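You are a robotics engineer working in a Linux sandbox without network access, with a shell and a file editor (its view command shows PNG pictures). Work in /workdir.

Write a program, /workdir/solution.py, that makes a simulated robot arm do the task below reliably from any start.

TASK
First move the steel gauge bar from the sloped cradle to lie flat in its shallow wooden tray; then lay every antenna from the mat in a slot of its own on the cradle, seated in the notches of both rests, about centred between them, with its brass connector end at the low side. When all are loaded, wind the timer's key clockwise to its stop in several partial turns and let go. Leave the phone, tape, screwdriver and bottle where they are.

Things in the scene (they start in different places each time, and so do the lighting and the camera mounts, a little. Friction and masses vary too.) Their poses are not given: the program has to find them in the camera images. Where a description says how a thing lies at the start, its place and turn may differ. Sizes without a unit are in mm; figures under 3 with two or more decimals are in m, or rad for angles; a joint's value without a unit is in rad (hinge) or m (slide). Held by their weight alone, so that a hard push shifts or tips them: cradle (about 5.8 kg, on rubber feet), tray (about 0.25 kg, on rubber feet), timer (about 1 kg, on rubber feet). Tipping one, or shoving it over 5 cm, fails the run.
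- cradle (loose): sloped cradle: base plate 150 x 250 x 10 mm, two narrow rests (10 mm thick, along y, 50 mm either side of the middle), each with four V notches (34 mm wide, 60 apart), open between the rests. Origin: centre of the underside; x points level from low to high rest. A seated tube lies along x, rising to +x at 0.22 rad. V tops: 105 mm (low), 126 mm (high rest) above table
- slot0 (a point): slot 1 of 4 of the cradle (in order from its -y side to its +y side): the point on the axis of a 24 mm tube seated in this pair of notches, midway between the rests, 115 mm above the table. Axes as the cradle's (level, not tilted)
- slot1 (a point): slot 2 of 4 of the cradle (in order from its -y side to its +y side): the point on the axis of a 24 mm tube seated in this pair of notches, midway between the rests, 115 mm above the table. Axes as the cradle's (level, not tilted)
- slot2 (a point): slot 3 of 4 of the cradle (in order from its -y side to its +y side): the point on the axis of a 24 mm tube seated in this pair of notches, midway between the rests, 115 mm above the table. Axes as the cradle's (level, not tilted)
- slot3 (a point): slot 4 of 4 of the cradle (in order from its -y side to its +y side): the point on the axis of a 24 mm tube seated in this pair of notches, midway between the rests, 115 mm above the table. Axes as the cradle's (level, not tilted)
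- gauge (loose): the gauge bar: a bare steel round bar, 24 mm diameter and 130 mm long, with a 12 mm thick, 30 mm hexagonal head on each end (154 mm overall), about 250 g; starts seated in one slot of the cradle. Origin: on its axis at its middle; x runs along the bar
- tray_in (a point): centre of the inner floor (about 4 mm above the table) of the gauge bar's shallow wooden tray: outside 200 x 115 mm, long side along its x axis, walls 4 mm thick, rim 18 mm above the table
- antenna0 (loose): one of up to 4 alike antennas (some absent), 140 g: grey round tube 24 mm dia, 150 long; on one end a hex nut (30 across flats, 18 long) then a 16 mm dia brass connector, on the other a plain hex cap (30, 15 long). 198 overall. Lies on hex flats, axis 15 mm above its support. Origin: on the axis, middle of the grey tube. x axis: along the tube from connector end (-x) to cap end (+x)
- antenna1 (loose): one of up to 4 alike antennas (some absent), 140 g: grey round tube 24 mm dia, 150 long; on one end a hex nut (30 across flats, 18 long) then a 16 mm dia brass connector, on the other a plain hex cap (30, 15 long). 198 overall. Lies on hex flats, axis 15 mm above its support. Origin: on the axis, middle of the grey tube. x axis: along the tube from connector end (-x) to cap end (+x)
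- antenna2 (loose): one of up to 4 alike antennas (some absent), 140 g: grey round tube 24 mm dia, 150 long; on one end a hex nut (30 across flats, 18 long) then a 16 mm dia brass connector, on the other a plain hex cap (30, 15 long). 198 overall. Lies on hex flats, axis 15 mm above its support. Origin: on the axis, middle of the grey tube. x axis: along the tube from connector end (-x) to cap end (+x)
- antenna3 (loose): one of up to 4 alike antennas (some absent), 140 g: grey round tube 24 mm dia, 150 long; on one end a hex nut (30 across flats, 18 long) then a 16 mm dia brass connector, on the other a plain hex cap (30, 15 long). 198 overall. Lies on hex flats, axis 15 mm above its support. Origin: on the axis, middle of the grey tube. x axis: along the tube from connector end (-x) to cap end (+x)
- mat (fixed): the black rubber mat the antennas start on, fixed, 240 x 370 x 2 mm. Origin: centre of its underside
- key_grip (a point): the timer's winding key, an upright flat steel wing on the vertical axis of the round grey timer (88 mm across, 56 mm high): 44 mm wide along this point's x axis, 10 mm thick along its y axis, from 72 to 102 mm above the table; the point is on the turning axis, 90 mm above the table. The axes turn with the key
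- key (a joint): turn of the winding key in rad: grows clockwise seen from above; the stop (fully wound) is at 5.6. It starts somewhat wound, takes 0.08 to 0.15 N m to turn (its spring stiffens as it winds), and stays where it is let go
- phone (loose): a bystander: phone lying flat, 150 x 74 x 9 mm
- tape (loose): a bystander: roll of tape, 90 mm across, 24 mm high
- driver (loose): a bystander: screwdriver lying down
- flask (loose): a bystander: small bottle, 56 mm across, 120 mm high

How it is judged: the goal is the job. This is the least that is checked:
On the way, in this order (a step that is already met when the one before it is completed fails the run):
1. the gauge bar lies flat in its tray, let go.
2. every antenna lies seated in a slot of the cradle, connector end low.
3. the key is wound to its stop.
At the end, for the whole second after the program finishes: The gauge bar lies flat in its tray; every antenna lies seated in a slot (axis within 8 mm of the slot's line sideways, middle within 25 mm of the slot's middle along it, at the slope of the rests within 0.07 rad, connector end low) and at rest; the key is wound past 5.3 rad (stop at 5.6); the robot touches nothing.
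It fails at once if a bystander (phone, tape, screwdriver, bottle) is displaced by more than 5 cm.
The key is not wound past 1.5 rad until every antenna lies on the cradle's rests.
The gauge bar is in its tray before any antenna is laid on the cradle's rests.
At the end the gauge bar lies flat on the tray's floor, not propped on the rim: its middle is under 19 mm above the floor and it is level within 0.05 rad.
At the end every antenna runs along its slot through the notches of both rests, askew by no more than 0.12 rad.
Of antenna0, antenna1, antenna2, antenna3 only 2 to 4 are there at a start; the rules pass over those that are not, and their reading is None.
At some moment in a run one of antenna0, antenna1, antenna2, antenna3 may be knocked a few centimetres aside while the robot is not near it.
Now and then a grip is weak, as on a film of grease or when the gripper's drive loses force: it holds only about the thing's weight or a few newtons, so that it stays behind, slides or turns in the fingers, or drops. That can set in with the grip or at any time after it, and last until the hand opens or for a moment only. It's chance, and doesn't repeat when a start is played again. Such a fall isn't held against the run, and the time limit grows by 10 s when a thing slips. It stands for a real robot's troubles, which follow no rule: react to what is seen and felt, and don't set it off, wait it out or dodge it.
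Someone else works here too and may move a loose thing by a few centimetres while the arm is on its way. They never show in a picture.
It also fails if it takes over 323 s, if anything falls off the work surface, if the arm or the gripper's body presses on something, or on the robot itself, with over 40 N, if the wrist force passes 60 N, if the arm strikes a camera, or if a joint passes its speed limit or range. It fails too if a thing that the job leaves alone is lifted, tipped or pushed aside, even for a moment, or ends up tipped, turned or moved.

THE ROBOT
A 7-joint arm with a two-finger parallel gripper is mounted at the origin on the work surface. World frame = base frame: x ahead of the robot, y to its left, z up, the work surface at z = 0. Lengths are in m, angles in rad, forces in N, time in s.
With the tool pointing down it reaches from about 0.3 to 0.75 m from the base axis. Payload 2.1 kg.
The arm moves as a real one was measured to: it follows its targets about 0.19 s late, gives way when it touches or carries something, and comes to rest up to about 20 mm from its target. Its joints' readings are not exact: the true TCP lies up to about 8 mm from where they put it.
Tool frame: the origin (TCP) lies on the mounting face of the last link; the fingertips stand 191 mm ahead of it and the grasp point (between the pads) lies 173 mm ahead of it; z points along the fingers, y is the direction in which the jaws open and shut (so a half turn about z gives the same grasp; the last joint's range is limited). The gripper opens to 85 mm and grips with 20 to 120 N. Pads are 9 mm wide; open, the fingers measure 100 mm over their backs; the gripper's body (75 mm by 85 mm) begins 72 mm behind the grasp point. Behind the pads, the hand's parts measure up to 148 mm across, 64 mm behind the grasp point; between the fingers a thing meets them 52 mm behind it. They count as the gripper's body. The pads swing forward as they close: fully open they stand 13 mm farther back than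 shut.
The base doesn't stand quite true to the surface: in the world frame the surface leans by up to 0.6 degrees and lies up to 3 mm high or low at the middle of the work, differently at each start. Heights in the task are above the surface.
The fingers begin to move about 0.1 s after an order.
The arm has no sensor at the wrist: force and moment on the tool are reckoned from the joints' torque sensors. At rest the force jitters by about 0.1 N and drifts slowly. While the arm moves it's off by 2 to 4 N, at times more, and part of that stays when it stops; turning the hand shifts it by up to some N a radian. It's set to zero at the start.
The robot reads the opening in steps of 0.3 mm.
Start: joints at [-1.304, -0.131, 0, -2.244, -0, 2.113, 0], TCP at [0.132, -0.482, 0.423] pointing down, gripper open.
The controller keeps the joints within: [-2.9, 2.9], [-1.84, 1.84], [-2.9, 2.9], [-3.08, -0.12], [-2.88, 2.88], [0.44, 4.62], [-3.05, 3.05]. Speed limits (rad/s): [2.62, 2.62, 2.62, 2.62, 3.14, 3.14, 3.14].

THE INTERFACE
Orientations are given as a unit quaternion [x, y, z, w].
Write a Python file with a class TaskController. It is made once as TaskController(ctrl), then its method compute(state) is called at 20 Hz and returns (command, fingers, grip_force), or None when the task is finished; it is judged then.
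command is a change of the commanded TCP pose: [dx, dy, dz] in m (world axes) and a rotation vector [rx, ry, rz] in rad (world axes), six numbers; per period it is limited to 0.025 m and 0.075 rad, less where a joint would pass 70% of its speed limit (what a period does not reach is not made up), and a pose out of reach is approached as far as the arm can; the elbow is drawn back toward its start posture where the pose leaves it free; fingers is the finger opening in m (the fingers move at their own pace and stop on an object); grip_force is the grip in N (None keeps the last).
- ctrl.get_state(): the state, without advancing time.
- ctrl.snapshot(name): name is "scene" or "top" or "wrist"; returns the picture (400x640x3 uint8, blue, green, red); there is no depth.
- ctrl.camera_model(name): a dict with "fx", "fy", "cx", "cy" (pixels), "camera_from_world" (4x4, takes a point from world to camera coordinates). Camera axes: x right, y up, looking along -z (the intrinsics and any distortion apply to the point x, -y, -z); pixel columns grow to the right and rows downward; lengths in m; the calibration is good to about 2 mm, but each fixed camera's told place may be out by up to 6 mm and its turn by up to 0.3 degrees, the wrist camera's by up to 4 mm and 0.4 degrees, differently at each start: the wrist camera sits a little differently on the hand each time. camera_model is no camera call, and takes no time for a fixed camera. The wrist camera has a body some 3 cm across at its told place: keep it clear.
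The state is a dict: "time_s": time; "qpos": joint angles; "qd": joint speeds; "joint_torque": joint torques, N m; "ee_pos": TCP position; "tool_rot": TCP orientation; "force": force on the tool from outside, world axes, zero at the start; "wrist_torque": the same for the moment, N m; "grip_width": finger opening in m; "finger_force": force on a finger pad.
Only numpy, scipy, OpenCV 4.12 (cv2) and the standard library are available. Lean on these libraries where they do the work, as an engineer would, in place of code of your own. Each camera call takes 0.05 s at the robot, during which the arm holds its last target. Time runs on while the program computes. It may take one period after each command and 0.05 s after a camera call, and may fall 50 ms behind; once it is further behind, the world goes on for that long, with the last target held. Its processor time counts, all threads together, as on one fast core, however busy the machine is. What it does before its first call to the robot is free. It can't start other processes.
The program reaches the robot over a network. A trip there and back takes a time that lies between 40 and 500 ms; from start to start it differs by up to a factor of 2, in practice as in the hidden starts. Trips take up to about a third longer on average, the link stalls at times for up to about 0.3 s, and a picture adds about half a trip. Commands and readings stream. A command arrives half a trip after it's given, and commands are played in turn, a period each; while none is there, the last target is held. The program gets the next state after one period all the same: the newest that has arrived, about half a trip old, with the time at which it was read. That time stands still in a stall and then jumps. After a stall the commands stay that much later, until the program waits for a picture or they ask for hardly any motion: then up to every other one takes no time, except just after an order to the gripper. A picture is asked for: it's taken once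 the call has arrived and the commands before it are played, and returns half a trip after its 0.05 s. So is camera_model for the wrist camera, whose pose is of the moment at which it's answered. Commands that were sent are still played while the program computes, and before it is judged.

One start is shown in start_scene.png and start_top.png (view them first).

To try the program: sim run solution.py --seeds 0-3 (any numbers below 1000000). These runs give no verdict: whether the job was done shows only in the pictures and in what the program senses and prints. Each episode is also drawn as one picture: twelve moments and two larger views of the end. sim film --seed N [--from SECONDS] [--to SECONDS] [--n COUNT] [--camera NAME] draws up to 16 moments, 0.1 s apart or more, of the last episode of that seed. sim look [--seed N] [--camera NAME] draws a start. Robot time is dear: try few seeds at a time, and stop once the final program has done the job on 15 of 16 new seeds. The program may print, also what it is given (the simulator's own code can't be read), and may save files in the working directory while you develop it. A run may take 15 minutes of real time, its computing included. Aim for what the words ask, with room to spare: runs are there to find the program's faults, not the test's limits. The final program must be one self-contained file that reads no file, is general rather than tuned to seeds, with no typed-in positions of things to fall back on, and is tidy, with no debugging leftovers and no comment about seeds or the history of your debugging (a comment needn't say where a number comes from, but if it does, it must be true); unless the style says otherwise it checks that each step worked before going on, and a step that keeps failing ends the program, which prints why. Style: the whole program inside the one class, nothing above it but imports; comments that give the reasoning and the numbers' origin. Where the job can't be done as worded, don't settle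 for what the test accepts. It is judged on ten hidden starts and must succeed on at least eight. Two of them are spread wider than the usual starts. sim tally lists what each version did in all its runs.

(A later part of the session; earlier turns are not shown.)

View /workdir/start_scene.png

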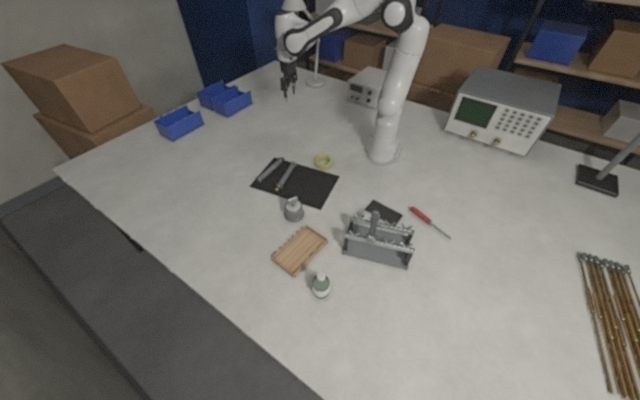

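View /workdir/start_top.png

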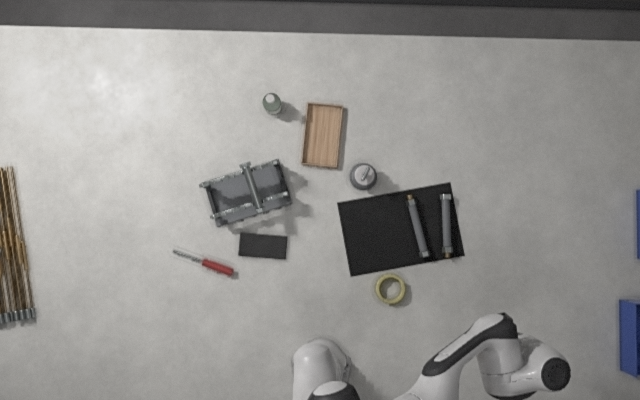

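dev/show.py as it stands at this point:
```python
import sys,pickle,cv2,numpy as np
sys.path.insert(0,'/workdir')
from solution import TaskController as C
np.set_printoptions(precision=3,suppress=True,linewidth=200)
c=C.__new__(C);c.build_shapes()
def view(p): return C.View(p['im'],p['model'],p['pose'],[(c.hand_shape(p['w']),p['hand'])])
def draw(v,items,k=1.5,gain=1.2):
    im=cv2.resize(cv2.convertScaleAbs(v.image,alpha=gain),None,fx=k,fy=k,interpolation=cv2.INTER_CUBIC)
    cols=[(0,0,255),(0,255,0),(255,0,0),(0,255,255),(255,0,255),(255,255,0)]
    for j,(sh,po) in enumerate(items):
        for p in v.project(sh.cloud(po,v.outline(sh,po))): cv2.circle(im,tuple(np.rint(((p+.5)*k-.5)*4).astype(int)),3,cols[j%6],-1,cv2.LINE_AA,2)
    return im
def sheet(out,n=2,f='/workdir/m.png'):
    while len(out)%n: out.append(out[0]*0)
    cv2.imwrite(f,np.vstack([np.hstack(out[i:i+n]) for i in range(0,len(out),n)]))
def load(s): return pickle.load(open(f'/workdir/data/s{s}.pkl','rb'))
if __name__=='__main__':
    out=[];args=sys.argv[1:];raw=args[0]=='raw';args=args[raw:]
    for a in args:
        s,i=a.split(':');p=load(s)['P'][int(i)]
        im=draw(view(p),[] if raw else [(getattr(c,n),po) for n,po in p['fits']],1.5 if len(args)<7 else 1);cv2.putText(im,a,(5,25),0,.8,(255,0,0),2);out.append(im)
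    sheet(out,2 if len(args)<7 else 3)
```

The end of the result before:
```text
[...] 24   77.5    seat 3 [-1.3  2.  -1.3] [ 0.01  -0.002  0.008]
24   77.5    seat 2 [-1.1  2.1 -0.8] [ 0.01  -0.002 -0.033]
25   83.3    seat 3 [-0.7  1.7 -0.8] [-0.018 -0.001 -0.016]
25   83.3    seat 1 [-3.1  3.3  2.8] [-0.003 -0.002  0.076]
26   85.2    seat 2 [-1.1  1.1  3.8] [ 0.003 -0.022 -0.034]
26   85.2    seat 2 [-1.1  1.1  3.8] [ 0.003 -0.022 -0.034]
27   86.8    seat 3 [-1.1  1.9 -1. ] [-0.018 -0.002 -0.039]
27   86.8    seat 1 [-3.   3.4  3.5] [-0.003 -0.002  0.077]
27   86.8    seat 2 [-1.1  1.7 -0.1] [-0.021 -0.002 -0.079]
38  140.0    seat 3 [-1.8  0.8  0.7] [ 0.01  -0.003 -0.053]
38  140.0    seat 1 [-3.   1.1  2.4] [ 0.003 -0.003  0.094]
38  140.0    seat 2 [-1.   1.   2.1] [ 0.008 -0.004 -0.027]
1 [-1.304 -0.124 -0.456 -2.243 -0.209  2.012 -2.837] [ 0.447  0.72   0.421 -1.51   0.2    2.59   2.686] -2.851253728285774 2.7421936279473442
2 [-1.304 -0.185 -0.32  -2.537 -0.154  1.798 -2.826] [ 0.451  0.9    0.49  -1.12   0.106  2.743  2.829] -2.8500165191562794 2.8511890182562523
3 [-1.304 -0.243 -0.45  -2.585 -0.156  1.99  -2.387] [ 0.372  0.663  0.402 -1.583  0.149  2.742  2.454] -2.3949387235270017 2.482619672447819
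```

```bash
cd /workdir; export OPENBLAS_NUM_THREADS=1; cat > dev/t3.py <<'E'
import sys,re;sys.path.insert(0,'dev')
from show import *
from scipy.spatial.transform import Rotation as R
def fmt(p): return '%s %s'%(np.round(p[:3,3]*1e3,1),np.round(R.from_matrix(p[:3,:3]).as_euler('ZYX'),3))
for s in (1,2,3):
    D=load(s)
    for i,p in enumerate(D['P']):
        if not .015<p['w']<.027: continue
        v=view(p);sh=c.gauge_shape if i<6 else c.antenna_shape
        out=[]
        for fr,rises in (((.02,.002,.01,.2,.1,.1),(0,)),((.02,.002,.01,.2,.002,.1),(0,))):
            fs=[c.fit_bar(v,sh,p['hand']@c.pose((0,0,z),yaw,r)@c.pose((.006,0,0)),fr) for z in (-.006,-.011) for yaw in c.spread(.18,.06) for r in rises]
            b,sc=max(fs,key=lambda f:f[1]);out.append(fmt(np.linalg.inv(p['hand'])@b)+' %.2f'%sc)
        print(s,i,' | '.join(out))
E
python3 dev/t3.py
```

```text
1 3 [ 4.8  0.  -9.9] [ 0.005  0.002 -0.08 ] 0.71 | [ 4.8  0.  -9.7] [ 0.005  0.    -0.08 ] 0.70
1 4 [  5.6   0.2 -11.9] [-0.    -0.012 -0.124] 0.85 | [  5.7   0.2 -12.7] [ 0.    -0.    -0.124] 0.82
1 5 [  5.8  -0.1 -13.6] [ 0.008 -0.015 -0.122] 0.78 | [  5.4  -0.2 -13.3] [ 0.008  0.001 -0.188] 0.78
1 9 [ 6.6  1.2 -6.8] [ 0.15  -0.002 -0.004] 0.92 | [ 6.6  1.2 -6.9] [ 0.15  -0.    -0.005] 0.92
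1 10 [  6.8  -0.8 -11. ] [-0.063 -0.001 -0.056] 0.97 | [  6.8  -0.8 -11.1] [-0.063 -0.    -0.056] 0.96
1 11 [ 6.6 -0.5 -8.1] [-0.059 -0.006  0.071] 0.94 | [ 6.6 -0.4 -8.5] [-0.06  -0.    -0.043] 0.93
1 14 [ 4.5 -0.2 -8.1] [ 0.013 -0.06  -0.084] 0.97 | [  4.5   0.  -11.7] [ 0.016  0.001 -0.093] 0.93
1 15 [  3.8   0.3 -14.2] [0.015 0.014 0.008] 0.96 | [  4.    0.3 -13.4] [0.015 0.    0.008] 0.95
1 16 [  3.9   0.1 -16.2] [ 0.015  0.018 -0.017] 0.93 | [  4.    0.  -14.7] [ 0.015  0.    -0.013] 0.94
1 17 [  3.9   0.2 -14.1] [ 0.016  0.014 -0.007] 0.94 | [  3.9   0.3 -12.7] [ 0.017  0.    -0.005] 0.93
1 21 [ 6.7 -0.4 -8.6] [-0.005 -0.007  0.03 ] 0.93 | [ 6.7 -0.3 -9. ] [-0.005 -0.     0.031] 0.92
1 22 [  6.8   0.1 -13.5] [-0.001  0.005  0.028] 1.00 | [  6.8   0.1 -13.1] [-0.001  0.     0.028] 1.00
1 23 [ 6.6 -0.3 -8.1] [-0.005 -0.007  0.007] 0.98 | [ 6.6 -0.3 -8.6] [-0.005 -0.     0.007] 0.98
1 24 [ 6.7  0.1 -8.8] [-0.001 -0.018 -0.023] 0.93 | [  6.5   0.2 -10.1] [-0.    -0.    -0.023] 0.93
1 28 [ 5.8 -0.3 -9.1] [-0.005  0.003 -0.038] 0.96 | [ 5.8 -0.3 -8.8] [-0.006  0.    -0.037] 0.96
1 29 [  6.  -0. -15.] [-0.004  0.015 -0.016] 0.97 | [  6.   -0.1 -13.3] [-0.005  0.001 -0.02 ] 0.96
1 30 [  5.9   0.1 -16.8] [-0.002  0.026 -0.003] 0.88 | [  5.8   0.1 -17.7] [-0.003  0.     0.011] 0.89
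1 31 [  5.8   0.1 -17.4] [-0.001  0.024  0.01 ] 0.86 | [  5.7   0.1 -18. ] [-0.002  0.     0.015] 0.89
1 32 [ 5.7 -0.3 -9.2] [-0.005  0.003 -0.033] 0.98 | [ 5.8 -0.3 -9. ] [-0.005  0.    -0.033] 0.98
1 33 [  5.8   0.  -10. ] [-0.002  0.    -0.077] 0.96 | [  5.8   0.  -10. ] [-0.002 -0.    -0.077] 0.96
1 34 [ 5.8 -0.  -9.3] [-0.003 -0.    -0.076] 1.00 | [ 5.8 -0.  -9.3] [-0.003 -0.    -0.076] 1.00
1 38 [  6.1  -0.4 -11.6] [ 0.003 -0.003 -0.1  ] 0.98 | [  6.1  -0.3 -11.9] [ 0.003 -0.    -0.1  ] 0.97
1 39 [  6.2   0.1 -14. ] [ 0.005  0.01  -0.015] 0.99 | [  6.2   0.1 -13.1] [ 0.004  0.    -0.014] 0.99
1 40 [ 6.  -0.2 -8.4] [ 0.001 -0.001 -0.042] 0.95 | [ 5.9 -0.2 -8.5] [ 0.001 -0.    -0.042] 0.95
1 41 [ 5.9  0.1 -8.6] [ 0.006 -0.002 -0.052] 0.91 | [ 5.9  0.1 -8.7] [ 0.007  0.    -0.049] 0.91
1 45 [ 7.  -0.3 -7.8] [-0.004 -0.007 -0.028] 0.98 | [ 7.  -0.3 -8.4] [-0.004 -0.    -0.028] 0.98
1 46 [  7.2   0.1 -13.1] [-0.001  0.007 -0.014] 1.01 | [  7.3   0.  -12.5] [-0.002  0.    -0.015] 1.01
1 47 [ 7.  -0.3 -8. ] [-0.005 -0.006 -0.029] 0.98 | [ 7.  -0.3 -8.5] [-0.005 -0.    -0.029] 0.98
1 48 [ 7.   0.1 -8.7] [-0.001 -0.008 -0.074] 0.95 | [ 7.   0.1 -9.2] [-0.    -0.001 -0.074] 0.96
1 52 [ 7.4 -0.2 -6.9] [-0.004 -0.006 -0.024] 0.94 | [ 7.4 -0.2 -7.6] [-0.003 -0.    -0.02 ] 0.95
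1 53 [  7.6   0.1 -13.4] [-0.003  0.014 -0.015] 0.96 | [  7.7  -0.  -11.9] [-0.003  0.    -0.019] 0.97
1 54 [  7.5  -0.2 -11.9] [-0.003  0.01  -0.059] 0.92 | [  7.5  -0.2 -11.9] [-0.004  0.008 -0.081] 0.91
1 55 [ 7.4 -0.2 -7.1] [-0.003 -0.006 -0.021] 0.93 | [ 7.4 -0.2 -7.4] [-0.003 -0.    -0.026] 0.94
1 56 [ 7.4  0.  -7.6] [-0.001 -0.006 -0.072] 0.94 | [ 7.4  0.  -8. ] [-0.001 -0.    -0.073] 0.95
1 60 [ 6.4 -0.2 -7.9] [ 0.    -0.004 -0.035] 0.96 | [ 6.4 -0.2 -8.2] [ 0.001 -0.    -0.035] 0.95
1 61 [  6.7   0.1 -13.7] [ 0.003  0.008 -0.013] 0.99 | [  6.7   0.  -12.9] [ 0.003  0.    -0.013] 0.99
1 62 [ 6.4 -0.2 -8. ] [ 0.    -0.003 -0.036] 0.96 | [ 6.4 -0.2 -8.2] [ 0.    -0.    -0.036] 0.96
1 63 [ 6.4  0.1 -8. ] [ 0.004 -0.004 -0.033] 0.91 | [ 6.4  0.1 -8.2] [ 0.005 -0.    -0.034] 0.91
1 66 [ 9.6  0.1 -5.6] [ 0.003  0.    -0.132] 0.90 | [ 9.5  0.1 -5.5] [ 0.004  0.    -0.132] 0.90
1 67 [ 9.7  0.2 -5.4] [ 0.005 -0.007 -0.05 ] 0.87 | [ 9.6  0.2 -6. ] [ 0.005  0.    -0.051] 0.86
1 68 [ 9.4  0.1 -6.6] [ 0.004  0.007 -0.038] 0.92 | [ 9.4  0.1 -6. ] [ 0.004  0.    -0.038] 0.92
2 3 [ 1.8  0.5 -9. ] [-0.004  0.012 -0.074] 0.65 | [ 1.8  0.3 -8. ] [-0.007  0.    -0.076] 0.63
2 4 [ 1.8  0.2 -6.8] [-0.01  -0.011 -0.174] 0.78 | [ 1.8  0.3 -8. ] [-0.008  0.004 -0.179] 0.77
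2 5 [  2.6   0.4 -11. ] [-0.012 -0.026 -0.176] 0.75 | [  2.5   0.5 -12.7] [-0.009  0.004 -0.176] 0.75
2 9 [  9.6   1.5 -19.9] [ 0.198 -0.034 -0.238] 0.40 | [  9.7   1.1 -23.6] [ 0.193  0.001 -0.235] 0.33
2 10 [10.2  0.6 -9.6] [ 0.17  -0.009 -0.114] 0.28 | [ 7.   0.1 -2.3] [-2.98   0.001  0.049] 0.24
2 11 [ 10.    1.9 -17.2] [ 0.198  0.002 -0.217] 0.33 | [ 10.    1.8 -17.4] [ 0.198  0.002 -0.217] 0.32
2 14 [ 4.9 -0.8 -6.9] [-0.092  0.007  0.07 ] 0.87 | [ 4.9 -0.8 -6.5] [-0.092  0.001  0.071] 0.84
2 15 [ 4.8 -0.8 -6.3] [-0.092  0.003  0.023] 0.90 | [ 4.8 -0.8 -6.2] [-0.092  0.001  0.025] 0.89
2 16 [ 4.7 -0.6 -6. ] [-0.089  0.004 -0.027] 0.91 | [ 4.7 -0.6 -5.6] [-0.088  0.001  0.056] 0.92
2 19 [ 7.8 -0.4 -6.7] [-0.004 -0.041 -0.047] 0.80 | [ 7.8 -0.3 -9.4] [-0.002 -0.    -0.023] 0.82
2 20 [  8.    0.1 -15. ] [-0.     0.005 -0.052] 0.76 | [  8.2  -0.  -14.4] [-0.001 -0.    -0.053] 0.75
2 21 [  8.    0.4 -12.2] [ 0.002  0.003 -0.039] 0.79 | [  8.1   0.3 -12.1] [ 0.002 -0.    -0.039] 0.78
2 22 [  8.2   0.4 -11.3] [ 0.003 -0.013 -0.041] 0.73 | [  8.1   0.4 -12.2] [ 0.004  0.    -0.041] 0.73
2 26 [ 6.8 -0.2 -8.1] [ 0.    -0.016 -0.03 ] 0.90 | [ 6.9 -0.1 -9.3] [ 0.001 -0.    -0.032] 0.90
2 27 [  7.    0.1 -12.1] [ 0.001 -0.008 -0.05 ] 0.82 | [  7.    0.2 -12.2] [ 0.002 -0.    -0.031] 0.82
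2 28 [  7.1   0.2 -11.9] [ 0.003 -0.004 -0.019] 0.75 | [  7.1   0.2 -12.3] [ 0.003  0.    -0.019] 0.75
2 29 [  7.    0.2 -12.3] [ 0.003 -0.009 -0.052] 0.74 | [  6.9   0.3 -12.9] [ 0.004  0.    -0.053] 0.75
2 33 [ 6.5 -0.3 -6.5] [-0.003 -0.01  -0.049] 0.90 | [ 6.4 -0.3 -7.2] [-0.002 -0.    -0.05 ] 0.90
2 34 [ 6.9 -0.3 -8.2] [-0.003 -0.018 -0.057] 0.80 | [ 6.8 -0.2 -9.6] [-0.002 -0.001 -0.057] 0.79
2 35 [ 6.8 -0.4 -7.1] [-0.003 -0.013 -0.052] 0.75 | [ 6.8 -0.3 -8.2] [-0.002 -0.    -0.052] 0.75
3 3 [ 5.2 -0.6 -0.7] [-0.008 -0.082 -0.058] 0.63 | [ 3.8 -0.1 -4.3] [ 0.002  0.001 -0.07 ] 0.65
3 4 [ 4.7  0.1 -7.6] [ 0.002  0.006 -0.059] 0.73 | [ 4.6  0.1 -7.3] [ 0.002  0.    -0.065] 0.73
3 5 [ 5.8 -0.2 -5.7] [-0.002 -0.068 -0.163] 0.73 | [ 5.3  0.1 -9.2] [ 0.006  0.005 -0.172] 0.65
3 9 [  8.1  -0.2 -13.9] [ 0.007 -0.006 -0.097] 0.82 | [  8.1  -0.2 -14.3] [ 0.007  0.    -0.097] 0.81
3 10 [  8.1  -0.1 -17.3] [ 0.003  0.004 -0.072] 0.79 | [  8.1  -0.1 -17.1] [ 0.003  0.    -0.071] 0.79
3 11 [  8.1   0.3 -15.3] [ 0.006 -0.001 -0.06 ] 0.87 | [  8.1   0.3 -15.3] [ 0.006  0.    -0.06 ] 0.87
3 12 [  8.1   0.3 -16.5] [ 0.006  0.026 -0.059] 0.80 | [  8.1   0.2 -15.1] [ 0.005  0.    -0.054] 0.81
3 16 [ 7.4 -0.3 -9.6] [ 0.     0.004 -0.059] 0.89 | [ 7.4 -0.4 -9.3] [ 0.     0.    -0.059] 0.89
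3 17 [  7.5   0.1 -13.2] [ 0.004  0.009 -0.051] 0.82 | [  7.5   0.1 -12.5] [ 0.003  0.    -0.05 ] 0.82
3 18 [  7.3   0.1 -13.7] [ 0.003  0.005 -0.047] 0.76 | [  7.3   0.1 -13.5] [ 0.002  0.    -0.047] 0.76
3 22 [ 5.2 -0.6 -9.3] [0.    0.016 0.087] 0.90 | [ 5.4 -0.6 -7.7] [-0.002  0.     0.044] 0.91
3 23 [  5.1   0.5 -14.3] [ 0.005  0.024 -0.034] 0.78 | [  5.3   0.2 -11.9] [ 0.003  0.    -0.036] 0.76
3 24 [  4.9   0.3 -14.8] [ 0.001  0.025 -0.027] 0.78 | [  5.1  -0.  -12.1] [-0.002  0.    -0.028] 0.75
```

```bash
cd /workdir; export OPENBLAS_NUM_THREADS=1; cat > dev/t4.py <<'E'
import sys,re;sys.path.insert(0,'dev')
from show import *
from scipy.spatial.transform import Rotation as R
def regrad(v,pw,sg):
    if pw==0: return
    root = cv2.GaussianBlur(np.sqrt(v.image.astype(np.float32)), (0, 0), 0.8)
    g=cv2.GaussianBlur((v.image.astype(np.float32).mean(2)+1)**(pw/2),(0,0),.8)
    layer=g+(19**pw-g)*np.clip((v.warmth-0.025)/0.09,0,1)
    loc=cv2.GaussianBlur(layer**(1/pw),(0,0),sg)
    v.gradient=cv2.merge([cv2.Sobel(layer,cv2.CV_32F,*o,scale=1/8)/(pw*loc**(pw-1)) for o in ((1,0),(0,1))]);v.responses={}
for s,ids in ((1,(21,22,23,24,28,29,30,32,33,38,39,40,45,46,47)),(2,(19,20,21,26,27,28)),(3,(16,17,18,22,23,24))):
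    D=load(s)
    for i in ids:
        p=D['P'][i];sh=c.antenna_shape;out=[]
        for pw,sg in ((0,0),(2,3),(2,6),(3,4),(4,5)):
            v=view(p);regrad(v,pw,sg)
            b,sc=c.fit_bar(v,sh,p['hand']@c.pose((0.007,0,-.01)),(.02,.002,.01,.2,.01,.1))
            out.append('%.1f %.2f'%((np.linalg.inv(p['hand'])@b)[2,3]*1e3,sc))
        print(s,i,' | '.join(out))
E
python3 dev/t4.py
```

```text
1 21 -8.8 0.92 | -8.9 0.93 | -8.9 0.92 | -9.0 0.92 | -9.2 0.93
1 22 -13.3 1.00 | -13.2 1.00 | -13.2 1.00 | -13.1 1.00 | -13.0 1.00
1 23 -8.4 0.98 | -8.4 0.97 | -8.5 0.97 | -8.6 0.97 | -9.3 0.97
1 24 -9.7 0.93 | -9.7 0.93 | -9.9 0.93 | -10.1 0.94 | -10.3 0.94
1 28 -9.1 0.97 | -9.1 0.96 | -9.2 0.95 | -9.3 0.95 | -9.5 0.94
1 29 -14.3 0.97 | -14.1 0.98 | -14.2 0.98 | -14.0 0.99 | -13.9 0.99
1 30 -16.5 0.88 | -15.7 0.89 | -15.7 0.89 | -15.2 0.90 | -14.9 0.91
1 32 -9.3 0.98 | -9.4 0.97 | -9.8 0.97 | -9.9 0.97 | -10.2 0.98
1 33 -9.8 0.96 | -9.9 0.96 | -10.1 0.96 | -10.3 0.97 | -10.6 0.98
1 38 -11.7 0.98 | -11.7 0.98 | -11.8 0.98 | -11.7 0.98 | -11.7 0.98
1 39 -13.6 0.99 | -13.5 1.00 | -13.5 1.00 | -13.4 1.00 | -13.3 1.00
1 40 -8.4 0.95 | -8.4 0.95 | -8.5 0.94 | -8.7 0.94 | -8.9 0.96
1 45 -8.0 0.97 | -8.2 0.97 | -8.3 0.98 | -8.4 0.98 | -8.7 0.99
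1 46 -12.8 1.01 | -12.7 1.01 | -12.7 1.01 | -12.5 1.01 | -12.4 1.01
1 47 -8.1 0.98 | -8.3 0.98 | -8.4 0.98 | -8.5 0.98 | -8.9 0.98
2 19 -9.8 0.82 | -9.8 0.81 | -9.9 0.83 | -9.9 0.81 | -10.0 0.82
2 20 -14.5 0.75 | -14.4 0.75 | -14.3 0.75 | -14.3 0.74 | -14.1 0.73
2 21 -12.1 0.78 | -12.1 0.78 | -12.2 0.78 | -12.2 0.78 | -12.3 0.77
2 26 -9.0 0.90 | -9.1 0.89 | -9.2 0.89 | -9.3 0.89 | -9.5 0.88
2 27 -12.3 0.81 | -12.7 0.81 | -12.7 0.81 | -12.7 0.80 | -12.6 0.79
2 28 -12.6 0.76 | -12.4 0.76 | -12.4 0.77 | -12.3 0.76 | -12.3 0.76
3 16 -9.4 0.89 | -9.5 0.88 | -9.6 0.88 | -9.7 0.88 | -9.9 0.86
3 17 -12.9 0.82 | -12.7 0.83 | -12.8 0.83 | -12.6 0.83 | -12.7 0.83
3 18 -13.6 0.76 | -13.5 0.76 | -13.5 0.75 | -13.3 0.75 | -13.2 0.75
3 22 -8.1 0.87 | -8.1 0.87 | -8.3 0.87 | -8.2 0.87 | -8.5 0.87
3 23 -12.5 0.75 | -12.5 0.75 | -12.5 0.75 | -12.7 0.75 | -13.1 0.77
3 24 -14.7 0.72 | -14.7 0.73 | -14.7 0.73 | -14.6 0.73 | -14.6 0.72
```

```bash
cd /workdir; export OPENBLAS_NUM_THREADS=1; python3 dev/show.py 2:8 2:9 2:10 2:12 3:25 1:31; grep -A3 -E "LOOK (7|8|12|13) " data/s2.txt | cut -c1-150; grep fingers data/s2.txt | head -8
```

View /workdir/m.png

```text
  27.2 LOOK 7 goal [ 0.574 -0.255  0.205  2.432  0.   ] err [  2.3   0.9  -4.1  20.6  24.6 -16.4]
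  27.2       fit antenna_shape [ 511.  -347.2   27.2] [2.678 0.052 0.077] 0.97
  27.2       fit antenna_shape [ 577.1 -277.1   24.3] [ 2.701  0.048 -0.009] 0.98
  27.2       fit antenna_shape [ 504.8 -353.4   18.2] [ 2.566 -0.025 -0.184] 0.47
--
  29.1 LOOK 8 goal [ 0.583 -0.28   0.076  2.402  0.   ] err [-3.1  4.4 -5.4 17.1 14.7 -9. ]
  29.1       fit antenna_shape [ 581.3 -272.7   22.8] [ 2.701  0.042 -0.011] 0.96
  29.1       fit antenna_shape [ 577.6 -280.8   21. ] [ 2.806  0.034 -0.032] 0.52
  29.1    plan shift -6 open 46 room 31 nb 1
--
  49.2 LOOK 12 goal [ 0.517 -0.332  0.205 -3.421  0.   ] err [ 5.4 -5.2 -5.7 -7.8 13.9 22.5]
  49.2       fit antenna_shape [ 507.7 -346.3   23.6] [2.666 0.04  0.071] 0.96
  49.2       fit antenna_shape [ 457.6 -421.4   23.9] [-0.51   0.007 -0.09 ] 0.90
  49.2       fit antenna_shape [ 453.  -427.9   10.1] [-0.474  0.033 -0.012] 0.60
--
  51.3 LOOK 13 goal [ 0.513 -0.349  0.075 -3.449  0.   ] err [-5.3  0.8 -6.6 -0.4 32.1 13.4]
  51.3       fit antenna_shape [ 510.4 -341.4   20. ] [2.673 0.036 0.057] 1.01
  51.3       fit antenna_shape [ 509.8 -346.3   22. ] [-0.541 -0.037  0.01 ] 0.49
  51.3    plan shift -6 open 46 room 33 nb 1
  11.5 fingers (0,) 19.6 0.6s F 81
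  21.7 fingers (0.042,) 41.2 0.4s F 0
  31.8 fingers (0,) 20.4 0.5s F 71
  44.8 fingers (0.042,) 41.5 0.4s F 0
  54.1 fingers (0,) 19.6 0.6s F 76
  65.9 fingers (0.042,) 40.9 0.4s F 0
  72.8 fingers (0,) 18.7 0.5s F 80
  87.3 fingers (0.042,) 40.6 0.4s F 0
```

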